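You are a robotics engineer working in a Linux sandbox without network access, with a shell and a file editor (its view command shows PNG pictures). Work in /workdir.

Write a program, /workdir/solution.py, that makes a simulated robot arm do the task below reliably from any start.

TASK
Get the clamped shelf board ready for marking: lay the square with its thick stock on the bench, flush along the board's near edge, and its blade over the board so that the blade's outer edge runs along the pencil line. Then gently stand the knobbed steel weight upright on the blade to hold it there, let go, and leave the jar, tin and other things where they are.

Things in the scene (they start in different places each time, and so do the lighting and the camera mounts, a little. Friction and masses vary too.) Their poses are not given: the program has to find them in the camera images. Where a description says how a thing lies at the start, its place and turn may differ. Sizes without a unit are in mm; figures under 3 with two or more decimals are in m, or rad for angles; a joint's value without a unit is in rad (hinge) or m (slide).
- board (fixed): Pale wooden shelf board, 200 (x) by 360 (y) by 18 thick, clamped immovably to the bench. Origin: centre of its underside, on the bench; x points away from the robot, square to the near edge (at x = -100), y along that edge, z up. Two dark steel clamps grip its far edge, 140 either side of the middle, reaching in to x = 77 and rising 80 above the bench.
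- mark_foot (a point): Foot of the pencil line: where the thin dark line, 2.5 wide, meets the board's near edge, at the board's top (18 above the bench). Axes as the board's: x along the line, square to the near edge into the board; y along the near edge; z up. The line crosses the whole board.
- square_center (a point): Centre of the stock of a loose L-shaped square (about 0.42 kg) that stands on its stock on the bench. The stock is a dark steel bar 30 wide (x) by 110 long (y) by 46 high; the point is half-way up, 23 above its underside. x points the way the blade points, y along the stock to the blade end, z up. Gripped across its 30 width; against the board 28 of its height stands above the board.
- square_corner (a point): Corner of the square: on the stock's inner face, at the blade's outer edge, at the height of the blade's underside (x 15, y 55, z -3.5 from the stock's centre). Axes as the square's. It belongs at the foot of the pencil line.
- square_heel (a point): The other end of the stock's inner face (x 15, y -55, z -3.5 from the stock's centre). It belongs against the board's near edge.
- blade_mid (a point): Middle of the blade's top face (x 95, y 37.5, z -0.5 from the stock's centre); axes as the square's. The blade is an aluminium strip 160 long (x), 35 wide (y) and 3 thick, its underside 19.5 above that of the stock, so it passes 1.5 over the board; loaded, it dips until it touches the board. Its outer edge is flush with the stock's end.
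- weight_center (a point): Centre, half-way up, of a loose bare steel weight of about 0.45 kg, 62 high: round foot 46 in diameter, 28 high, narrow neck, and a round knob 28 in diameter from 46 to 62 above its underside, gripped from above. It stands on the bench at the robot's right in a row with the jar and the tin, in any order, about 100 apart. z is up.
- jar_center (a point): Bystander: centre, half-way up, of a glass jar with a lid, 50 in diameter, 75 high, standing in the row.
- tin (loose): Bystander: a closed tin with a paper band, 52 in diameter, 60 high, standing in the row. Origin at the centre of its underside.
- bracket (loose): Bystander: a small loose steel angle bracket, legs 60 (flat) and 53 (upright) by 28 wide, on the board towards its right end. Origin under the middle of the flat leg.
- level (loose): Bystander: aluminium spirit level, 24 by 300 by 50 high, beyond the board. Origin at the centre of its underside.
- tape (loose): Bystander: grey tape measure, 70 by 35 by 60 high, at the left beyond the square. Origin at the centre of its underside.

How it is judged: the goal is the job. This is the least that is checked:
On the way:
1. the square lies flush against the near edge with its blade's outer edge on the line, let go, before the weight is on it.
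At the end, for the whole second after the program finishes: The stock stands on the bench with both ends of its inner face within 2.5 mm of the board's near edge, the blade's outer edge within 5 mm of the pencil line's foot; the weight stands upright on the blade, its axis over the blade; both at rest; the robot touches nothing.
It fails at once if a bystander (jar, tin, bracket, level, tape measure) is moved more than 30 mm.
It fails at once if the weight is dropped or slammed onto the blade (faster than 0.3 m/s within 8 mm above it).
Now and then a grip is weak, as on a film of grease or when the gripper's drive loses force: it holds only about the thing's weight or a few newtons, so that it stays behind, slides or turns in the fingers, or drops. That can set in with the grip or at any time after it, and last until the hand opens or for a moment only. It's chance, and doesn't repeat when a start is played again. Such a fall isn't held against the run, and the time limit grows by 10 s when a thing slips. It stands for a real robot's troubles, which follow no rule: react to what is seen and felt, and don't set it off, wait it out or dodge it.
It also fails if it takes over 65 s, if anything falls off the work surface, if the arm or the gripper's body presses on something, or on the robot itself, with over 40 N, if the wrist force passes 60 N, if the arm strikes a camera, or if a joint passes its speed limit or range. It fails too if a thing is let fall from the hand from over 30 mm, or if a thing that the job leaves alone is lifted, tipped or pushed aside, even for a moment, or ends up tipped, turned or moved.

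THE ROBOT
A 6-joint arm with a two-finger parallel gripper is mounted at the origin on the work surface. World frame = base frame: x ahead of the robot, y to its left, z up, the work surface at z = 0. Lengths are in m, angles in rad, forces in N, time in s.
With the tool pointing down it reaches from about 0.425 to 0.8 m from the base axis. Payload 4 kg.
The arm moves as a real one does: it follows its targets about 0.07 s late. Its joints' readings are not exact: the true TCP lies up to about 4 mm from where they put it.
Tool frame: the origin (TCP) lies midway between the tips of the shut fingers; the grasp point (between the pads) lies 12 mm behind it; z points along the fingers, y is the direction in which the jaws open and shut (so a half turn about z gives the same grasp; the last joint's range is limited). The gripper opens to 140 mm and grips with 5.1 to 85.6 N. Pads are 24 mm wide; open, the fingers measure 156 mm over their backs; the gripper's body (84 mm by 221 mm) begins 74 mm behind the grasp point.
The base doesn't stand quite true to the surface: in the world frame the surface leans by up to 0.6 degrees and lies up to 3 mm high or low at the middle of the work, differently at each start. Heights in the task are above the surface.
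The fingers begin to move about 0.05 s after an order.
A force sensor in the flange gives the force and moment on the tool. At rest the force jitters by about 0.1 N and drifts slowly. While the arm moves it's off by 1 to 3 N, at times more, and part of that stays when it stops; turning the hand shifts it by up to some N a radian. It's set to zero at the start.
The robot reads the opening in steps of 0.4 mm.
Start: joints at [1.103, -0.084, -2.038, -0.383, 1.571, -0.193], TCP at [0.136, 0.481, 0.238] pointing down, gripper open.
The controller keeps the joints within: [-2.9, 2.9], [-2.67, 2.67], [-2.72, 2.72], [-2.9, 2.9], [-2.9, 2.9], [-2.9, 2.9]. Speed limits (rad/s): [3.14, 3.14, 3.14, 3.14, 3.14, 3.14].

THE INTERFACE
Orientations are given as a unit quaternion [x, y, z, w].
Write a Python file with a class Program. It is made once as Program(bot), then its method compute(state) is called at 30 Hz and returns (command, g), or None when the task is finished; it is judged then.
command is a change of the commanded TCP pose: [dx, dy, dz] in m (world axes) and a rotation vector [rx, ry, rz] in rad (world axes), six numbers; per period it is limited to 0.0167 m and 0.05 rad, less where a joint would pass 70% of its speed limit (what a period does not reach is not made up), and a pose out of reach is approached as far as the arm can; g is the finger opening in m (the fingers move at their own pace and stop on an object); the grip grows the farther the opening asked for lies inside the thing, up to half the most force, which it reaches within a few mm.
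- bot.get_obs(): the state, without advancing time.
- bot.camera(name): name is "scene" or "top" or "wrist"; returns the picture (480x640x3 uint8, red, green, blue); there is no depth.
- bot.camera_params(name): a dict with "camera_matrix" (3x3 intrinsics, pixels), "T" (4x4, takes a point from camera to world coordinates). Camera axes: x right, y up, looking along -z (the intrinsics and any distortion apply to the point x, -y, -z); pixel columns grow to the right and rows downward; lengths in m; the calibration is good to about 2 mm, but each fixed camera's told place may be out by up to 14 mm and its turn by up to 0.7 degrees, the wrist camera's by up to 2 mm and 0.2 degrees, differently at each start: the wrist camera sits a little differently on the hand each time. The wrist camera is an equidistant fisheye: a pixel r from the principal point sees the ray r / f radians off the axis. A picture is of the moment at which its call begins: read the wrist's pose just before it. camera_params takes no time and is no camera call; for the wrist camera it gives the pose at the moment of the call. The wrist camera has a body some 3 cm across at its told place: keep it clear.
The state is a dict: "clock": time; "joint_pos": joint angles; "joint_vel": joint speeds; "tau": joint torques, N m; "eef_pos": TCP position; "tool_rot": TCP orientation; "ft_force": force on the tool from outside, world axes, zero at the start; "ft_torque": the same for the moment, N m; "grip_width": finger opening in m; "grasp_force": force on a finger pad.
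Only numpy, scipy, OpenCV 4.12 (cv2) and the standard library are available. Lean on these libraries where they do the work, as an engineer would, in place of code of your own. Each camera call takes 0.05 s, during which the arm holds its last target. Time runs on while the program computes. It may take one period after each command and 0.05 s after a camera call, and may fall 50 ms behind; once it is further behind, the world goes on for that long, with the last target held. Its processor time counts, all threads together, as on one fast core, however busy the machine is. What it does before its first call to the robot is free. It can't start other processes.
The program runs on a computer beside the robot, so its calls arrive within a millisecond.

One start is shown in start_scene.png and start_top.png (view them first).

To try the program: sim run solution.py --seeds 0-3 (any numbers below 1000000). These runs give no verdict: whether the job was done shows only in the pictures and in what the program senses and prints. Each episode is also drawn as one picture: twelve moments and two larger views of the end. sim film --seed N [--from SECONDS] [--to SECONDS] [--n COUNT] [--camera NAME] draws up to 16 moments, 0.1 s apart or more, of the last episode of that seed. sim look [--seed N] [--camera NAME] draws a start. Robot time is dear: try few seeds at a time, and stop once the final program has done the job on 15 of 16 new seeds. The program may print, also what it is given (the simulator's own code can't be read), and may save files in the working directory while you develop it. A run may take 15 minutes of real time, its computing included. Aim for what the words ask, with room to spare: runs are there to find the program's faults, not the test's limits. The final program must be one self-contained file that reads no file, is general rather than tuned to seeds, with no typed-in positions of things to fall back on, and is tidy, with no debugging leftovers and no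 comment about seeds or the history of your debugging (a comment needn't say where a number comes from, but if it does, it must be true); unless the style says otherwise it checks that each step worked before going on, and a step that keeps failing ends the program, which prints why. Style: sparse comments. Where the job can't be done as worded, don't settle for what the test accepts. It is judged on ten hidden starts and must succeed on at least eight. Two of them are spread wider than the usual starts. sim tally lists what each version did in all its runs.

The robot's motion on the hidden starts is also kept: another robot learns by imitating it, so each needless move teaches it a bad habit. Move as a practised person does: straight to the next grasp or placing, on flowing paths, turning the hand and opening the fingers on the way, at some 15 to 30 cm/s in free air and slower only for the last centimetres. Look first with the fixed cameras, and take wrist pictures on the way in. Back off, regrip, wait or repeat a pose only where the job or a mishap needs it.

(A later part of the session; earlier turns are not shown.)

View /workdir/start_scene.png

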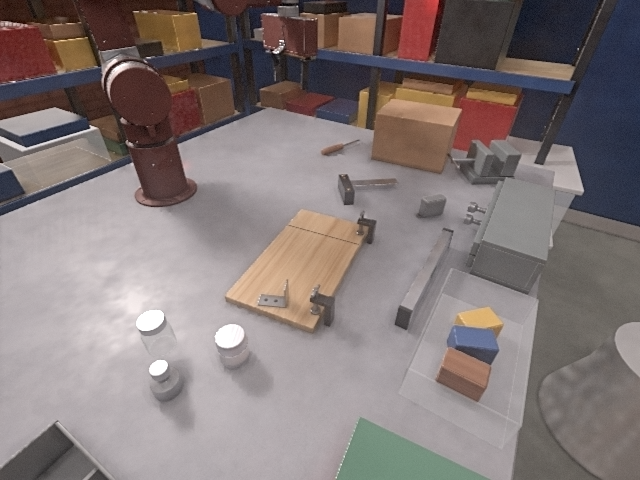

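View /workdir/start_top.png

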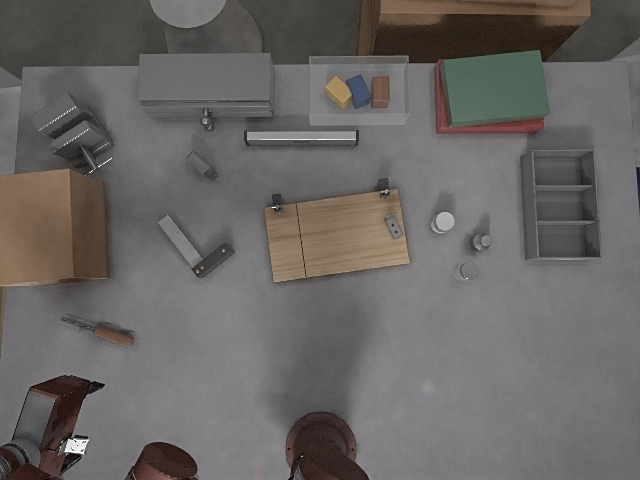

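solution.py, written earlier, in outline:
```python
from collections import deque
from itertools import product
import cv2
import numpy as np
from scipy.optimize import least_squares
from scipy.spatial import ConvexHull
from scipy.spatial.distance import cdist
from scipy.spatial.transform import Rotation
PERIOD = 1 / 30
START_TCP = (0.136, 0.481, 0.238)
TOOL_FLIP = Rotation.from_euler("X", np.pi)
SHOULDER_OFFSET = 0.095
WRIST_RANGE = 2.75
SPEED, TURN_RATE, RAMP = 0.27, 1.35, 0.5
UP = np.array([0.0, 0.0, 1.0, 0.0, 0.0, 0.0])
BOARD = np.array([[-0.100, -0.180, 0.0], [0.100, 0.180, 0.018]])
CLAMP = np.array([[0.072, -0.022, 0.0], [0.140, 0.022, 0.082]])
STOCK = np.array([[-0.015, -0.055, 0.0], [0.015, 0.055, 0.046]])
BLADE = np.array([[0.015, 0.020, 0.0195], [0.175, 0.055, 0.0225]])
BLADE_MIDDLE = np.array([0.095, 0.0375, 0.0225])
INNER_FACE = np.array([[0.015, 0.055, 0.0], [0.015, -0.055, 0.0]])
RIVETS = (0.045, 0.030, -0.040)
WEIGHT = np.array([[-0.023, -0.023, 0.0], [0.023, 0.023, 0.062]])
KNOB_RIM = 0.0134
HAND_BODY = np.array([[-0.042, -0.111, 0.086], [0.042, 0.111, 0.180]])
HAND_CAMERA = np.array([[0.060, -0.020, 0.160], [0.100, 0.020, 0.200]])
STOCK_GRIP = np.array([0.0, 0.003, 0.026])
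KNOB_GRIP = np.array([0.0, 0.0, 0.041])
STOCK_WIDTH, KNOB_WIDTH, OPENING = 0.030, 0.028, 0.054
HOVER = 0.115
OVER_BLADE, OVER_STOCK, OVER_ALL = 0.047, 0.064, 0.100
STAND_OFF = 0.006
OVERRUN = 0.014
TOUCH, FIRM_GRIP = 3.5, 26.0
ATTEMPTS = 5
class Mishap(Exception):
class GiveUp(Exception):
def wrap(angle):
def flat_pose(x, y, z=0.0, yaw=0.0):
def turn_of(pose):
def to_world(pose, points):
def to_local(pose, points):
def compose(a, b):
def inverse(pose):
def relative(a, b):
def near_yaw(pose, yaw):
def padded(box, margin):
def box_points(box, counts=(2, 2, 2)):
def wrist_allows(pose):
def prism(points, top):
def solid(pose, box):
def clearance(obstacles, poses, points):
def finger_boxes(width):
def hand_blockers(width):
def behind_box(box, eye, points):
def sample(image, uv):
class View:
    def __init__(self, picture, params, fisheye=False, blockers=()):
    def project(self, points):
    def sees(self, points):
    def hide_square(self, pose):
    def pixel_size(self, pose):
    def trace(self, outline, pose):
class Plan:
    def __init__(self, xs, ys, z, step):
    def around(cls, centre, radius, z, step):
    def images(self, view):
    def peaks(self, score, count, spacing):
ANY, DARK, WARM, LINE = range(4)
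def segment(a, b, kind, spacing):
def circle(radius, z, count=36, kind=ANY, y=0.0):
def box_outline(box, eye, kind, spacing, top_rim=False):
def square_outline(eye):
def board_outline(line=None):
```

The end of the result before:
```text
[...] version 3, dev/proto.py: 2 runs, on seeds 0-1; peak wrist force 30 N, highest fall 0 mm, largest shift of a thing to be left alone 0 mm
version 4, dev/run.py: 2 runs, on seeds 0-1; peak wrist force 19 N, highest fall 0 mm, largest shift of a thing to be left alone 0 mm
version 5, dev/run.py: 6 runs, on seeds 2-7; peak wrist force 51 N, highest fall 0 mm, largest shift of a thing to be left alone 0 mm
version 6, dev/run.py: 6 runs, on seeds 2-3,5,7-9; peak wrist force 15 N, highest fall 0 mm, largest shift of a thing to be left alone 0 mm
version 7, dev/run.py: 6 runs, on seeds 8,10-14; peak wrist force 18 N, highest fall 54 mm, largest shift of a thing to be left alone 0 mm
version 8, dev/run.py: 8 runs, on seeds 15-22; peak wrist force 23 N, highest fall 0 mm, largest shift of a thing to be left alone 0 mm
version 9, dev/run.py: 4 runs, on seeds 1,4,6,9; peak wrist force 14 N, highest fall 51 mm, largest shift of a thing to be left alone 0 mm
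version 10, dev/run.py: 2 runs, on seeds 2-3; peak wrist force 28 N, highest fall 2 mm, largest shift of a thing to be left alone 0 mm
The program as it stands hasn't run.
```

```bash
cd /workdir && cat > dev/t10.py <<'E'
import sys,pickle; sys.path[:0]=['.','dev']
import solution as S
from solution import *
np.set_printoptions(precision=3,suppress=True,linewidth=220)
ims=[]
for i in list(range(16))+list(range(100,140)):
    d=pickle.load(open(f'data/s{i}.pkl','rb'))
    top,scene=View(d['top'],d['top_p']),View(d['scene'],d['scene_p'])
    board,line=find_board(top)
    aside,q=fit(scene,board_outline(line),board,[0.02,0.02,0.02,0.03,0,0],[0.03,0.012,0.005])
    if q>.3: scene.eye=scene.eye+board[:3]-aside[:3]
    for v in (top,scene): v.eye=v.eye-[0,0,board[2]]
    board=level(board)
    def ranked(outlines,z,radius,n):
        plan,found=Plan((0.25,0.8),(-0.6,-0.1),z,0.002),[]
        for (k,centre),(j,outline) in product(enumerate(find_rings(top,plan,radius,n)),enumerate(outlines)):
            pose,above=scan(top,outline,flat_pose(*centre[:2]),0.006,0.0015)
            found.append((above+scan(scene,outline,pose,0.024,0.002)[1],above,k,j,pose))
        return sorted(found,key=lambda f:-f[0])
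    W=ranked([weight_outline],.062,KNOB_RIM,14); L=ranked([jar_outline,tin_outline],.067,.0245,14)
    f=lambda r:'%.2f/%.2f#%d%s(%.0f,%.0f)'%(r[0],r[1],r[2],'jt'[r[3]],*to_local(board,r[4][:3])[:2]*1e3)
    print(i,'W',*map(f,W[:4]),' L',*map(f,L[:6]))
    if i in (100,121,126,129,138):
        a=cv2.resize(d['top'][130:350,340:560,::-1],None,fx=2,fy=2,interpolation=cv2.INTER_CUBIC)
        ims.append(np.vstack([a,cv2.resize(d['scene'][...,::-1],(440,330))]))
cv2.imwrite('a.png',np.hstack(ims))
E
python3 dev/t10.py 2>/dev/null
```

View /workdir/a.png

```text
0 W 1.45/0.72#0j(3,-467) 0.84/0.46#8j(188,-299) 0.77/0.54#1j(81,-138) 0.76/0.42#7j(89,-361)  L 1.78/0.96#0j(84,-364) 1.60/0.87#0t(86,-368) 1.57/0.84#1t(185,-301) 1.41/0.80#1j(182,-300) 0.94/0.57#2t(2,-453) 0.87/0.52#3t(-11,-155)
1 W 1.31/0.74#0j(-113,-247) 0.84/0.46#6j(51,-268) 0.76/0.39#1j(83,-138) 0.74/0.42#4j(-19,-343)  L 1.79/0.95#0j(-24,-335) 1.54/0.82#1t(54,-265) 1.52/0.76#1j(54,-263) 1.51/0.79#0t(-23,-340) 1.03/0.66#2t(-111,-235) 1.01/0.64#3t(99,-138)
2 W 1.46/0.77#0j(17,-505) 0.89/0.50#5j(-3,-389) 0.69/0.40#7j(-100,-442) 0.69/0.30#1j(228,-139)  L 1.79/0.97#0j(-5,-379) 1.60/0.88#0t(-4,-384) 1.57/0.79#1j(-109,-430) 1.50/0.90#1t(-107,-433) 1.02/0.62#2t(16,-493) 0.89/0.63#2j(14,-489)
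3 W 1.36/0.62#1j(-165,-225) 0.83/0.47#7j(-23,-322) 0.79/0.51#0j(80,-139) 0.73/0.39#5j(-260,-309)  L 1.78/0.96#0j(-249,-307) 1.59/0.81#0t(-250,-310) 1.47/0.73#2j(-36,-311) 1.37/0.77#2t(-32,-314) 1.20/0.70#1t(-165,-219) 1.04/0.78#1j(-166,-213)
4 W 1.23/0.64#0j(66,-240) 0.82/0.49#5j(4,-340) 0.75/0.56#6j(-83,-316) 0.69/0.33#2j(163,-67)  L 1.89/0.98#0j(-89,-303) 1.68/0.82#1j(-7,-325) 1.42/0.80#1t(-3,-327) 1.40/0.91#0t(-87,-308) 1.19/0.68#2t(57,-232) 0.81/0.59#2j(62,-235)
5 W 1.22/0.60#0j(-29,-269) 0.97/0.54#8j(-195,-301) 0.88/0.53#6j(68,-302) 0.81/0.45#5j(152,-180)  L 1.72/0.98#0j(-198,-287) 1.58/0.85#0t(-198,-290) 1.54/0.76#1j(56,-288) 1.31/0.68#1t(59,-291) 0.97/0.58#3j(-6,-147) 0.92/0.60#2t(-36,-254)
6 W 1.23/0.54#5j(-63,-420) 0.74/0.39#11j(69,-302) 0.68/0.38#8j(-70,-294) 0.63/0.20#3j(217,-45)  L 1.61/0.92#0j(-73,-300) 1.35/0.77#0t(-72,-304) 1.30/0.60#2j(65,-309) 1.30/0.58#2t(65,-305) 0.97/0.51#11j(-56,-514) 0.84/0.48#10j(64,-154)
7 W 1.28/0.62#0j(90,-278) 0.76/0.43#1j(108,-140) 0.74/0.41#3j(1,-361) 0.71/0.42#2j(8,-154)  L 1.77/0.97#0j(-4,-364) 1.58/0.92#0t(-1,-369) 1.38/0.62#1j(-123,-299) 1.26/0.75#1t(-121,-300) 1.19/0.69#2t(79,-271) 0.91/0.51#3t(101,-146)
8 W 1.32/0.72#0j(-139,-363) 0.78/0.48#6j(-239,-346) 0.72/0.27#2j(194,-193) 0.71/0.36#1j(106,-141)  L 1.84/0.97#0j(-11,-382) 1.65/0.81#1j(-234,-328) 1.49/0.86#0t(-10,-387) 1.40/0.88#1t(-236,-333) 1.11/0.65#2t(-139,-350) 0.95/0.73#2j(-137,-346)
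9 W 1.41/0.75#0j(-107,-307) 1.00/0.57#6j(-219,-409) 0.93/0.57#3j(33,-394) 0.60/0.38#10j(-42,-153)  L 1.77/0.95#0j(-218,-397) 1.57/0.83#0t(-219,-402) 1.45/0.73#1j(23,-377) 1.36/0.78#1t(24,-381) 1.09/0.67#2t(-113,-296) 0.94/0.74#2j(-115,-293)
10 W 1.41/0.66#1j(-17,-339) 0.91/0.62#6j(118,-364) 0.75/0.29#3j(259,-106) 0.73/0.44#5j(-4,-146)  L 1.80/0.98#0j(110,-351) 1.52/0.65#2j(-88,-400) 1.41/0.76#0t(115,-355) 1.35/0.74#2t(-88,-403) 1.01/0.59#1t(-20,-330) 0.99/0.73#1j(-20,-324)
11 W 1.36/0.79#0j(-11,-292) 0.89/0.37#2j(234,-143) 0.87/0.53#9j(-93,-444) 0.85/0.53#7j(28,-424)  L 1.79/0.91#0j(-94,-432) 1.54/0.72#1j(20,-408) 1.54/0.84#0t(-93,-436) 1.36/0.75#1t(20,-411) 1.13/0.65#2t(-17,-277) 0.93/0.66#2j(-23,-279)
12 W 1.34/0.70#0j(-61,-323) 0.80/0.51#5j(-115,-265) 0.71/0.44#4j(-36,-241) 0.61/0.29#1j(79,-141)  L 1.78/0.97#0j(-123,-266) 1.71/0.86#1j(-43,-238) 1.51/0.84#0t(-121,-271) 1.35/0.81#1t(-41,-240) 1.15/0.69#2j(-65,-305) 1.04/0.61#2t(-66,-310)
13 W 1.37/0.67#0j(-9,-323) 0.90/0.56#11j(-180,-281) 0.85/0.43#12j(106,-269) 0.72/0.41#8j(56,-241)  L 1.82/0.96#0j(-178,-266) 1.62/0.81#1j(46,-237) 1.45/0.81#0t(-178,-271) 1.30/0.59#1t(48,-237) 1.15/0.63#2t(-12,-313) 0.99/0.60#3j(91,-257)
14 W 1.38/0.72#0j(-164,-396) 0.81/0.49#2j(-93,-439) 0.67/0.38#6j(62,-437) 0.45/0.16#12j(-148,-440)  L 1.74/0.98#0j(-98,-441) 1.50/0.84#0t(-98,-447) 1.33/0.59#2j(56,-431) 1.20/0.54#2t(57,-435) 1.01/0.73#1t(-166,-385) 0.94/0.74#1j(-165,-379)
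15 W 1.50/0.75#0j(-150,-375) 0.98/0.57#7j(-4,-349) 0.93/0.58#8j(89,-330) 0.86/0.45#12j(124,-364)  L 1.76/0.97#0j(-10,-342) 1.59/0.74#0t(-9,-344) 1.46/0.74#1j(77,-318) 1.29/0.46#4j(25,-372) 1.21/0.50#1t(78,-323) 1.10/0.71#2j(113,-354)
100 W 0.93/0.44#10j(-18,-278) 0.77/0.13#3j(18,-371) 0.75/0.27#2j(226,-57) 0.57/0.30#0j(64,-160)  L 1.63/0.86#0j(-18,-284) 1.48/0.80#0t(-19,-289) 1.48/0.73#2j(85,-312) 1.16/0.57#2t(88,-314) 1.10/0.72#3j(37,-373) 0.96/0.48#3t(42,-376)
101 W 1.27/0.74#0j(116,-240) 0.74/0.40#6j(-32,-365) 0.70/0.44#8j(-98,-392) 0.61/0.29#1j(108,-134)  L 1.85/0.96#0j(-27,-368) 1.56/0.83#0t(-27,-372) 1.49/0.65#1j(-148,-395) 1.17/0.59#1t(-148,-401) 1.10/0.62#2t(107,-231) 1.10/0.73#2j(102,-228)
102 W 1.32/0.70#0j(-96,-245) 0.86/0.51#6j(-11,-278) 0.80/0.40#9j(-184,-282) 0.75/0.32#5j(-53,-226)  L 1.75/0.93#0j(-186,-274) 1.62/0.80#0t(-186,-279) 1.42/0.72#1j(-20,-263) 1.33/0.52#4j(-143,-260) 1.25/0.52#1t(-17,-266) 0.96/0.67#3j(-97,-227)
103 W 1.42/0.75#0j(42,-403) 0.83/0.46#4j(-122,-376) 0.82/0.46#2j(72,-338) 0.56/0.32#1j(-21,-153)  L 1.86/0.97#0j(-125,-367) 1.64/0.89#0t(-124,-372) 1.56/0.86#1t(70,-326) 1.53/0.79#1j(69,-321) 0.98/0.56#2t(34,-393) 0.93/0.66#2j(38,-384)
104 W 1.39/0.67#2j(-102,-439) 0.82/0.51#6j(87,-388) 0.74/0.40#7j(17,-427) 0.70/0.40#4j(77,-168)  L 1.86/0.93#0j(77,-382) 1.54/0.85#0t(81,-386) 1.45/0.65#1j(11,-425) 1.21/0.52#1t(13,-428) 1.02/0.57#2t(-108,-428) 1.02/0.76#2j(-111,-424)
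105 W 1.39/0.61#1j(-245,-413) 0.81/0.45#7j(2,-308) 0.75/0.45#8j(-107,-320) 0.70/0.40#0j(82,-138)  L 1.88/0.96#0j(7,-309) 1.62/0.93#0t(10,-312) 1.56/0.77#1j(-111,-310) 1.35/0.62#1t(-108,-312) 0.95/0.50#6j(-117,-527) 0.87/0.42#6t(-111,-533)
106 W 1.49/0.71#0j(11,-276) 0.86/0.25#6j(47,-304) 0.75/0.31#7j(252,-99) 0.72/0.42#1j(-1,-159)  L 1.78/0.96#0j(-44,-380) 1.56/0.80#0t(-44,-385) 1.55/0.76#2j(-124,-370) 1.34/0.51#4j(-10,-408) 1.21/0.61#3j(-88,-401) 1.15/0.63#2t(-124,-375)
107 W 1.08/0.56#1j(-46,-294) 0.68/0.38#9j(-205,-276) 0.60/0.30#13j(48,-313) 0.59/0.20#8j(203,-75)  L 1.43/0.88#0j(-207,-279) 1.26/0.59#5j(44,-314) 1.14/0.53#0t(-213,-280) 1.14/0.58#5t(46,-320) 1.03/0.64#2j(100,-137) 0.92/0.48#8j(-127,-507)
108 W 1.33/0.73#0j(-78,-284) 0.97/0.60#10j(83,-276) 0.89/0.59#9j(2,-280) 0.75/0.32#3j(218,-91)  L 1.93/0.98#0j(73,-264) 1.76/0.97#0t(76,-267) 1.69/0.80#2j(-5,-265) 1.34/0.68#2t(-3,-268) 1.18/0.82#1j(-85,-267) 1.00/0.63#1t(-86,-275)
109 W 1.35/0.71#0j(-112,-376) 0.71/0.43#4j(-38,-414) 0.69/0.44#7j(-209,-380) 0.68/0.35#1j(84,-136)  L 1.88/0.97#0j(-34,-417) 1.56/0.74#1j(-212,-379) 1.52/0.87#0t(-32,-423) 1.37/0.77#1t(-212,-382) 1.02/0.64#2t(-117,-365) 0.96/0.71#2j(-121,-359)
110 W 1.28/0.61#2j(-179,-306) 0.96/0.61#8j(34,-319) 0.75/0.30#3j(251,-79) 0.71/0.35#4j(115,-258)  L 1.81/0.98#0j(30,-304) 1.60/0.84#0t(33,-306) 1.59/0.81#1j(117,-257) 1.22/0.45#1t(119,-258) 1.03/0.73#2j(-179,-297) 0.99/0.54#2t(-180,-297)
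111 W 1.42/0.74#0j(-43,-424) 0.90/0.51#6j(-116,-369) 0.86/0.54#1j(81,-137) 0.85/0.44#7j(19,-362)  L 1.72/0.90#0j(-114,-357) 1.61/0.85#1t(10,-355) 1.58/0.81#0t(-114,-362) 1.39/0.67#1j(7,-352) 1.27/0.64#2j(-44,-409) 1.05/0.57#2t(-49,-412)
112 W 1.24/0.64#1j(58,-382) 0.91/0.53#9j(-119,-359) 0.80/0.47#6j(137,-336) 0.66/0.40#0j(104,-140)  L 1.76/0.91#0j(-119,-347) 1.52/0.79#0t(-118,-350) 1.35/0.70#1j(137,-333) 1.33/0.65#1t(143,-336) 0.95/0.64#3j(52,-371) 0.95/0.46#3t(53,-377)
113 W 1.34/0.71#0j(20,-381) 0.79/0.44#7j(-1,-506) 0.74/0.40#2j(104,-141) 0.73/0.42#5j(-95,-371)  L 1.80/0.98#0j(-103,-366) 1.63/0.91#0t(-101,-370) 1.51/0.84#1t(-6,-490) 1.40/0.77#1j(-9,-485) 1.10/0.64#2t(11,-371) 1.06/0.61#5j(95,-140)
114 W 1.34/0.73#0j(-203,-413) 0.91/0.59#5j(-12,-361) 0.77/0.47#4j(-89,-350) 0.74/0.40#2j(16,-156)  L 1.76/0.95#0j(-15,-348) 1.64/0.80#1j(-96,-339) 1.58/0.85#0t(-14,-352) 1.42/0.83#1t(-95,-344) 0.97/0.72#2j(-201,-396) 0.94/0.56#2t(-199,-399)
115 W 1.33/0.61#3j(-97,-269) 0.74/0.44#0j(81,-136) 0.69/0.36#12j(66,-319) 0.69/0.36#11j(-46,-345)  L 1.89/0.96#0j(-53,-338) 1.54/0.81#0t(-51,-343) 1.41/0.68#1j(56,-314) 1.21/0.57#1t(58,-318) 0.98/0.75#2j(-105,-253) 0.95/0.59#2t(-105,-259)
116 W 1.25/0.66#0j(-300,-420) 0.76/0.43#6j(-52,-423) 0.74/0.44#1j(82,-138) 0.64/0.31#8j(-88,-332)  L 1.82/0.93#0j(-50,-427) 1.55/0.74#1j(-88,-336) 1.48/0.71#0t(-48,-434) 1.32/0.57#1t(-88,-340) 0.99/0.57#2t(-300,-409) 0.99/0.46#12j(-163,-570)
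117 W 1.45/0.76#0j(75,-276) 0.78/0.47#8j(-56,-252) 0.76/0.44#7j(186,-143) 0.69/0.30#11j(25,-155)  L 1.77/0.97#0j(178,-144) 1.56/0.75#1j(-57,-232) 1.44/0.73#0t(183,-146) 1.41/0.87#1t(-59,-236) 1.09/0.64#2t(73,-267) 1.05/0.76#2j(70,-264)
118 W 1.29/0.71#0j(-49,-579) 0.84/0.41#2j(-67,-480) 0.73/0.31#1j(161,-236) 0.68/0.38#8j(-177,-464)  L 1.78/0.97#0j(-61,-483) 1.64/0.79#1j(-183,-462) 1.46/0.78#0t(-59,-487) 1.44/0.84#1t(-181,-464) 1.05/0.63#2t(-53,-569) 0.87/0.65#2j(-57,-562)
119 W 1.30/0.74#0j(-225,-271) 0.92/0.58#10j(113,-320) 0.73/0.31#11j(215,-77) 0.68/0.35#13j(-45,-315)  L 1.76/0.96#0j(105,-308) 1.60/0.86#0t(108,-312) 1.48/0.73#3j(-40,-311) 1.13/0.50#3t(-41,-307) 1.03/0.80#1j(-3,-265) 1.00/0.67#2t(-222,-257)
120 W 1.42/0.74#0j(-203,-481) 0.82/0.51#3j(-48,-411) 0.72/0.37#6j(-222,-376) 0.71/0.28#1j(-157,-480)  L 1.91/0.97#0j(-43,-413) 1.63/0.86#0t(-41,-419) 1.55/0.73#2j(-226,-373) 1.23/0.54#2t(-226,-377) 0.98/0.53#8j(-154,-608) 0.96/0.67#1j(-170,-375)
121 W 1.31/0.59#9j(-212,-290) 0.84/0.52#2j(-140,-236) 0.76/0.26#7j(171,-46) 0.71/0.37#1j(108,-142)  L 1.75/0.92#0j(-142,-222) 1.56/0.91#0t(-142,-227) 1.35/0.61#2j(-2,-248) 1.26/0.62#2t(1,-248) 0.99/0.76#1j(-213,-275) 0.92/0.56#1t(-215,-281)
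122 W 1.35/0.71#0j(-99,-365) 0.93/0.54#8j(124,-312) 0.90/0.54#5j(15,-385) 0.73/0.31#3j(178,-99)  L 1.89/0.96#0j(115,-300) 1.71/0.84#1j(9,-370) 1.58/0.85#0t(119,-305) 1.31/0.57#1t(11,-371) 1.05/0.58#3t(-108,-356) 1.01/0.38#13t(-32,-582)
123 W 1.25/0.67#0j(-73,-264) 0.81/0.31#4j(268,22) 0.78/0.41#9j(17,-271) 0.77/0.39#5j(106,-147)  L 1.80/0.97#0j(8,-272) 1.50/0.73#1j(143,-248) 1.37/0.73#0t(9,-277) 1.26/0.63#1t(145,-251) 0.92/0.54#2t(-74,-251) 0.90/0.60#3t(102,-142)
124 W 1.48/0.77#0j(-75,-270) 0.94/0.60#9j(-225,-313) 0.83/0.51#8j(-101,-367) 0.78/0.18#3j(-36,-290)  L 1.82/0.98#0j(-223,-299) 1.67/0.82#1j(-109,-354) 1.66/0.90#0t(-221,-304) 1.38/0.66#1t(-106,-356) 1.19/0.70#2t(-81,-258) 1.09/0.71#3j(-64,-372)
125 W 1.38/0.69#0j(-90,-241) 0.80/0.46#7j(17,-284) 0.72/0.34#8j(-143,-288) 0.66/0.28#1j(-37,-240)  L 1.72/0.84#0j(-151,-284) 1.57/0.79#1j(15,-271) 1.56/0.75#0t(-150,-287) 1.37/0.56#1t(18,-273) 1.20/0.49#4t(-102,-293) 1.09/0.63#3j(64,-270)
126 W 1.33/0.69#0j(-86,-394) 0.85/0.57#5j(-198,-380) 0.81/0.49#7j(-14,-432) 0.80/0.34#11j(223,-222)  L 1.79/0.97#0j(-15,-420) 1.57/0.77#2j(-195,-366) 1.55/0.86#0t(-16,-424) 1.37/0.74#3j(-93,-376) 1.14/0.59#3t(-92,-382) 1.06/0.87#1j(-146,-337)
127 W 1.38/0.74#0j(-144,-417) 0.80/0.47#8j(-46,-318) 0.79/0.41#7j(-250,-281) 0.72/0.51#6j(-21,-363)  L 1.75/0.98#0j(-243,-285) 1.46/0.71#1j(-54,-303) 1.45/0.72#0t(-242,-288) 1.32/0.56#1t(-48,-304) 1.07/0.67#2t(-143,-406) 1.07/0.70#2j(-145,-402)
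128 W 1.24/0.63#2j(-134,-292) 0.77/0.36#13j(83,-378) 0.69/0.35#8j(3,-376) 0.61/0.27#1j(36,-363)  L 1.66/0.84#0j(-4,-379) 1.46/0.82#0t(-1,-384) 1.06/0.54#3j(82,-383) 1.00/0.47#3t(82,-386) 0.99/0.66#2t(-132,-282) 0.96/0.38#7t(-37,-596)
129 W 0.93/0.32#4j(-139,-224) 0.89/0.56#2j(0,-348) 0.76/0.43#3j(79,-139) 0.68/0.24#1j(161,-150)  L 1.68/0.91#0j(-5,-335) 1.48/0.84#0t(-2,-338) 1.29/0.60#3j(-166,-361) 1.20/0.65#3t(-166,-366) 1.06/0.62#1t(-147,-234) 1.00/0.51#4j(-185,-556)
130 W 1.39/0.72#0j(38,-278) 0.70/0.37#3j(108,-128) 0.70/0.37#5j(-139,-251) 0.67/0.43#4j(-28,-254)  L 1.74/0.96#0j(-145,-242) 1.58/0.77#0t(-145,-248) 1.54/0.76#1j(-36,-247) 1.43/0.86#1t(-34,-251) 1.04/0.65#2j(34,-266) 1.03/0.69#3j(98,-137)
131 W 1.23/0.66#0j(-30,-375) 0.76/0.49#5j(-155,-390) 0.73/0.46#1j(108,-141) 0.70/0.42#3j(28,-144)  L 1.76/0.93#0j(34,-321) 1.52/0.76#1j(-155,-373) 1.45/0.88#1t(-155,-376) 1.40/0.72#0t(38,-324) 0.99/0.65#2t(-34,-363) 0.94/0.69#2j(-40,-361)
132 W 1.51/0.79#0j(-129,-303) 0.79/0.43#5j(-173,-366) 0.78/0.28#2j(-92,-307) 0.73/0.42#3j(-66,-411)  L 1.85/0.96#0j(-176,-360) 1.66/0.91#0t(-177,-364) 1.54/0.66#3j(-67,-398) 1.24/0.47#3t(-67,-400) 1.17/0.68#1t(-138,-291) 1.13/0.71#2j(-22,-405)
133 W 1.39/0.81#0j(5,-252) 0.78/0.43#5j(-9,-328) 0.70/0.36#1j(110,-141) 0.68/0.37#2j(86,-137)  L 1.76/0.96#0j(-2,-328) 1.61/0.77#1j(-221,-362) 1.51/0.81#0t(-1,-332) 1.43/0.79#1t(-220,-365) 1.17/0.65#2t(-5,-244) 0.96/0.73#2j(-1,-241)
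134 W 1.13/0.36#3j(-200,-356) 0.84/0.46#5j(44,-493) 0.69/0.21#11j(-158,-375) 0.68/0.40#2j(-35,-443)  L 1.81/0.97#0j(-41,-434) 1.53/0.88#0t(-39,-439) 1.28/0.53#2j(44,-487) 1.18/0.63#2t(47,-492) 1.06/0.63#1t(-210,-361) 0.88/0.60#1j(-208,-357)
135 W 1.32/0.71#0j(-81,-396) 0.85/0.48#6j(68,-351) 0.84/0.50#3j(-189,-394) 0.69/0.30#13j(-126,-580)  L 1.83/0.97#0j(-186,-399) 1.52/0.94#0t(-189,-405) 1.36/0.72#2j(60,-342) 1.11/0.49#2t(65,-349) 1.10/0.67#1t(-82,-385) 0.86/0.73#1j(-84,-379)
136 W 1.38/0.67#0j(30,-262) 0.91/0.56#3j(-159,-279) 0.80/0.42#11j(29,-339) 0.61/0.31#1j(-10,-146)  L 1.75/0.93#0j(-158,-266) 1.62/0.86#0t(-158,-269) 1.45/0.65#2j(23,-335) 1.31/0.62#2t(26,-336) 1.17/0.63#1j(84,-303) 1.02/0.54#3t(22,-249)
137 W 1.47/0.77#0j(-97,-360) 0.84/0.52#5j(39,-369) 0.80/0.48#7j(-189,-380) 0.76/0.21#2j(-64,-397)  L 1.80/0.98#0j(-200,-379) 1.60/0.75#1j(26,-359) 1.59/0.90#0t(-200,-384) 1.36/0.65#3j(60,-398) 1.33/0.61#1t(28,-364) 1.16/0.68#2t(-98,-349)
138 W 1.18/0.52#6j(-202,-327) 0.80/0.49#8j(30,-305) 0.72/0.30#0j(198,-89) 0.66/0.33#2j(107,-134)  L 1.63/0.82#0j(26,-292) 1.44/0.77#0t(27,-295) 1.31/0.56#9j(-101,-247) 1.05/0.51#9t(-102,-251) 0.95/0.73#1j(-201,-314) 0.94/0.47#8t(101,-141)
139 W 1.43/0.68#3j(-80,-391) 0.88/0.53#6j(-6,-313) 0.82/0.51#1j(32,-154) 0.75/0.48#0j(81,-135)  L 1.81/0.97#0j(-13,-300) 1.49/0.92#0t(-11,-304) 1.28/0.69#2t(81,-273) 1.11/0.60#2j(76,-271) 1.07/0.66#1t(-81,-379) 0.97/0.57#3t(98,-144)
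```

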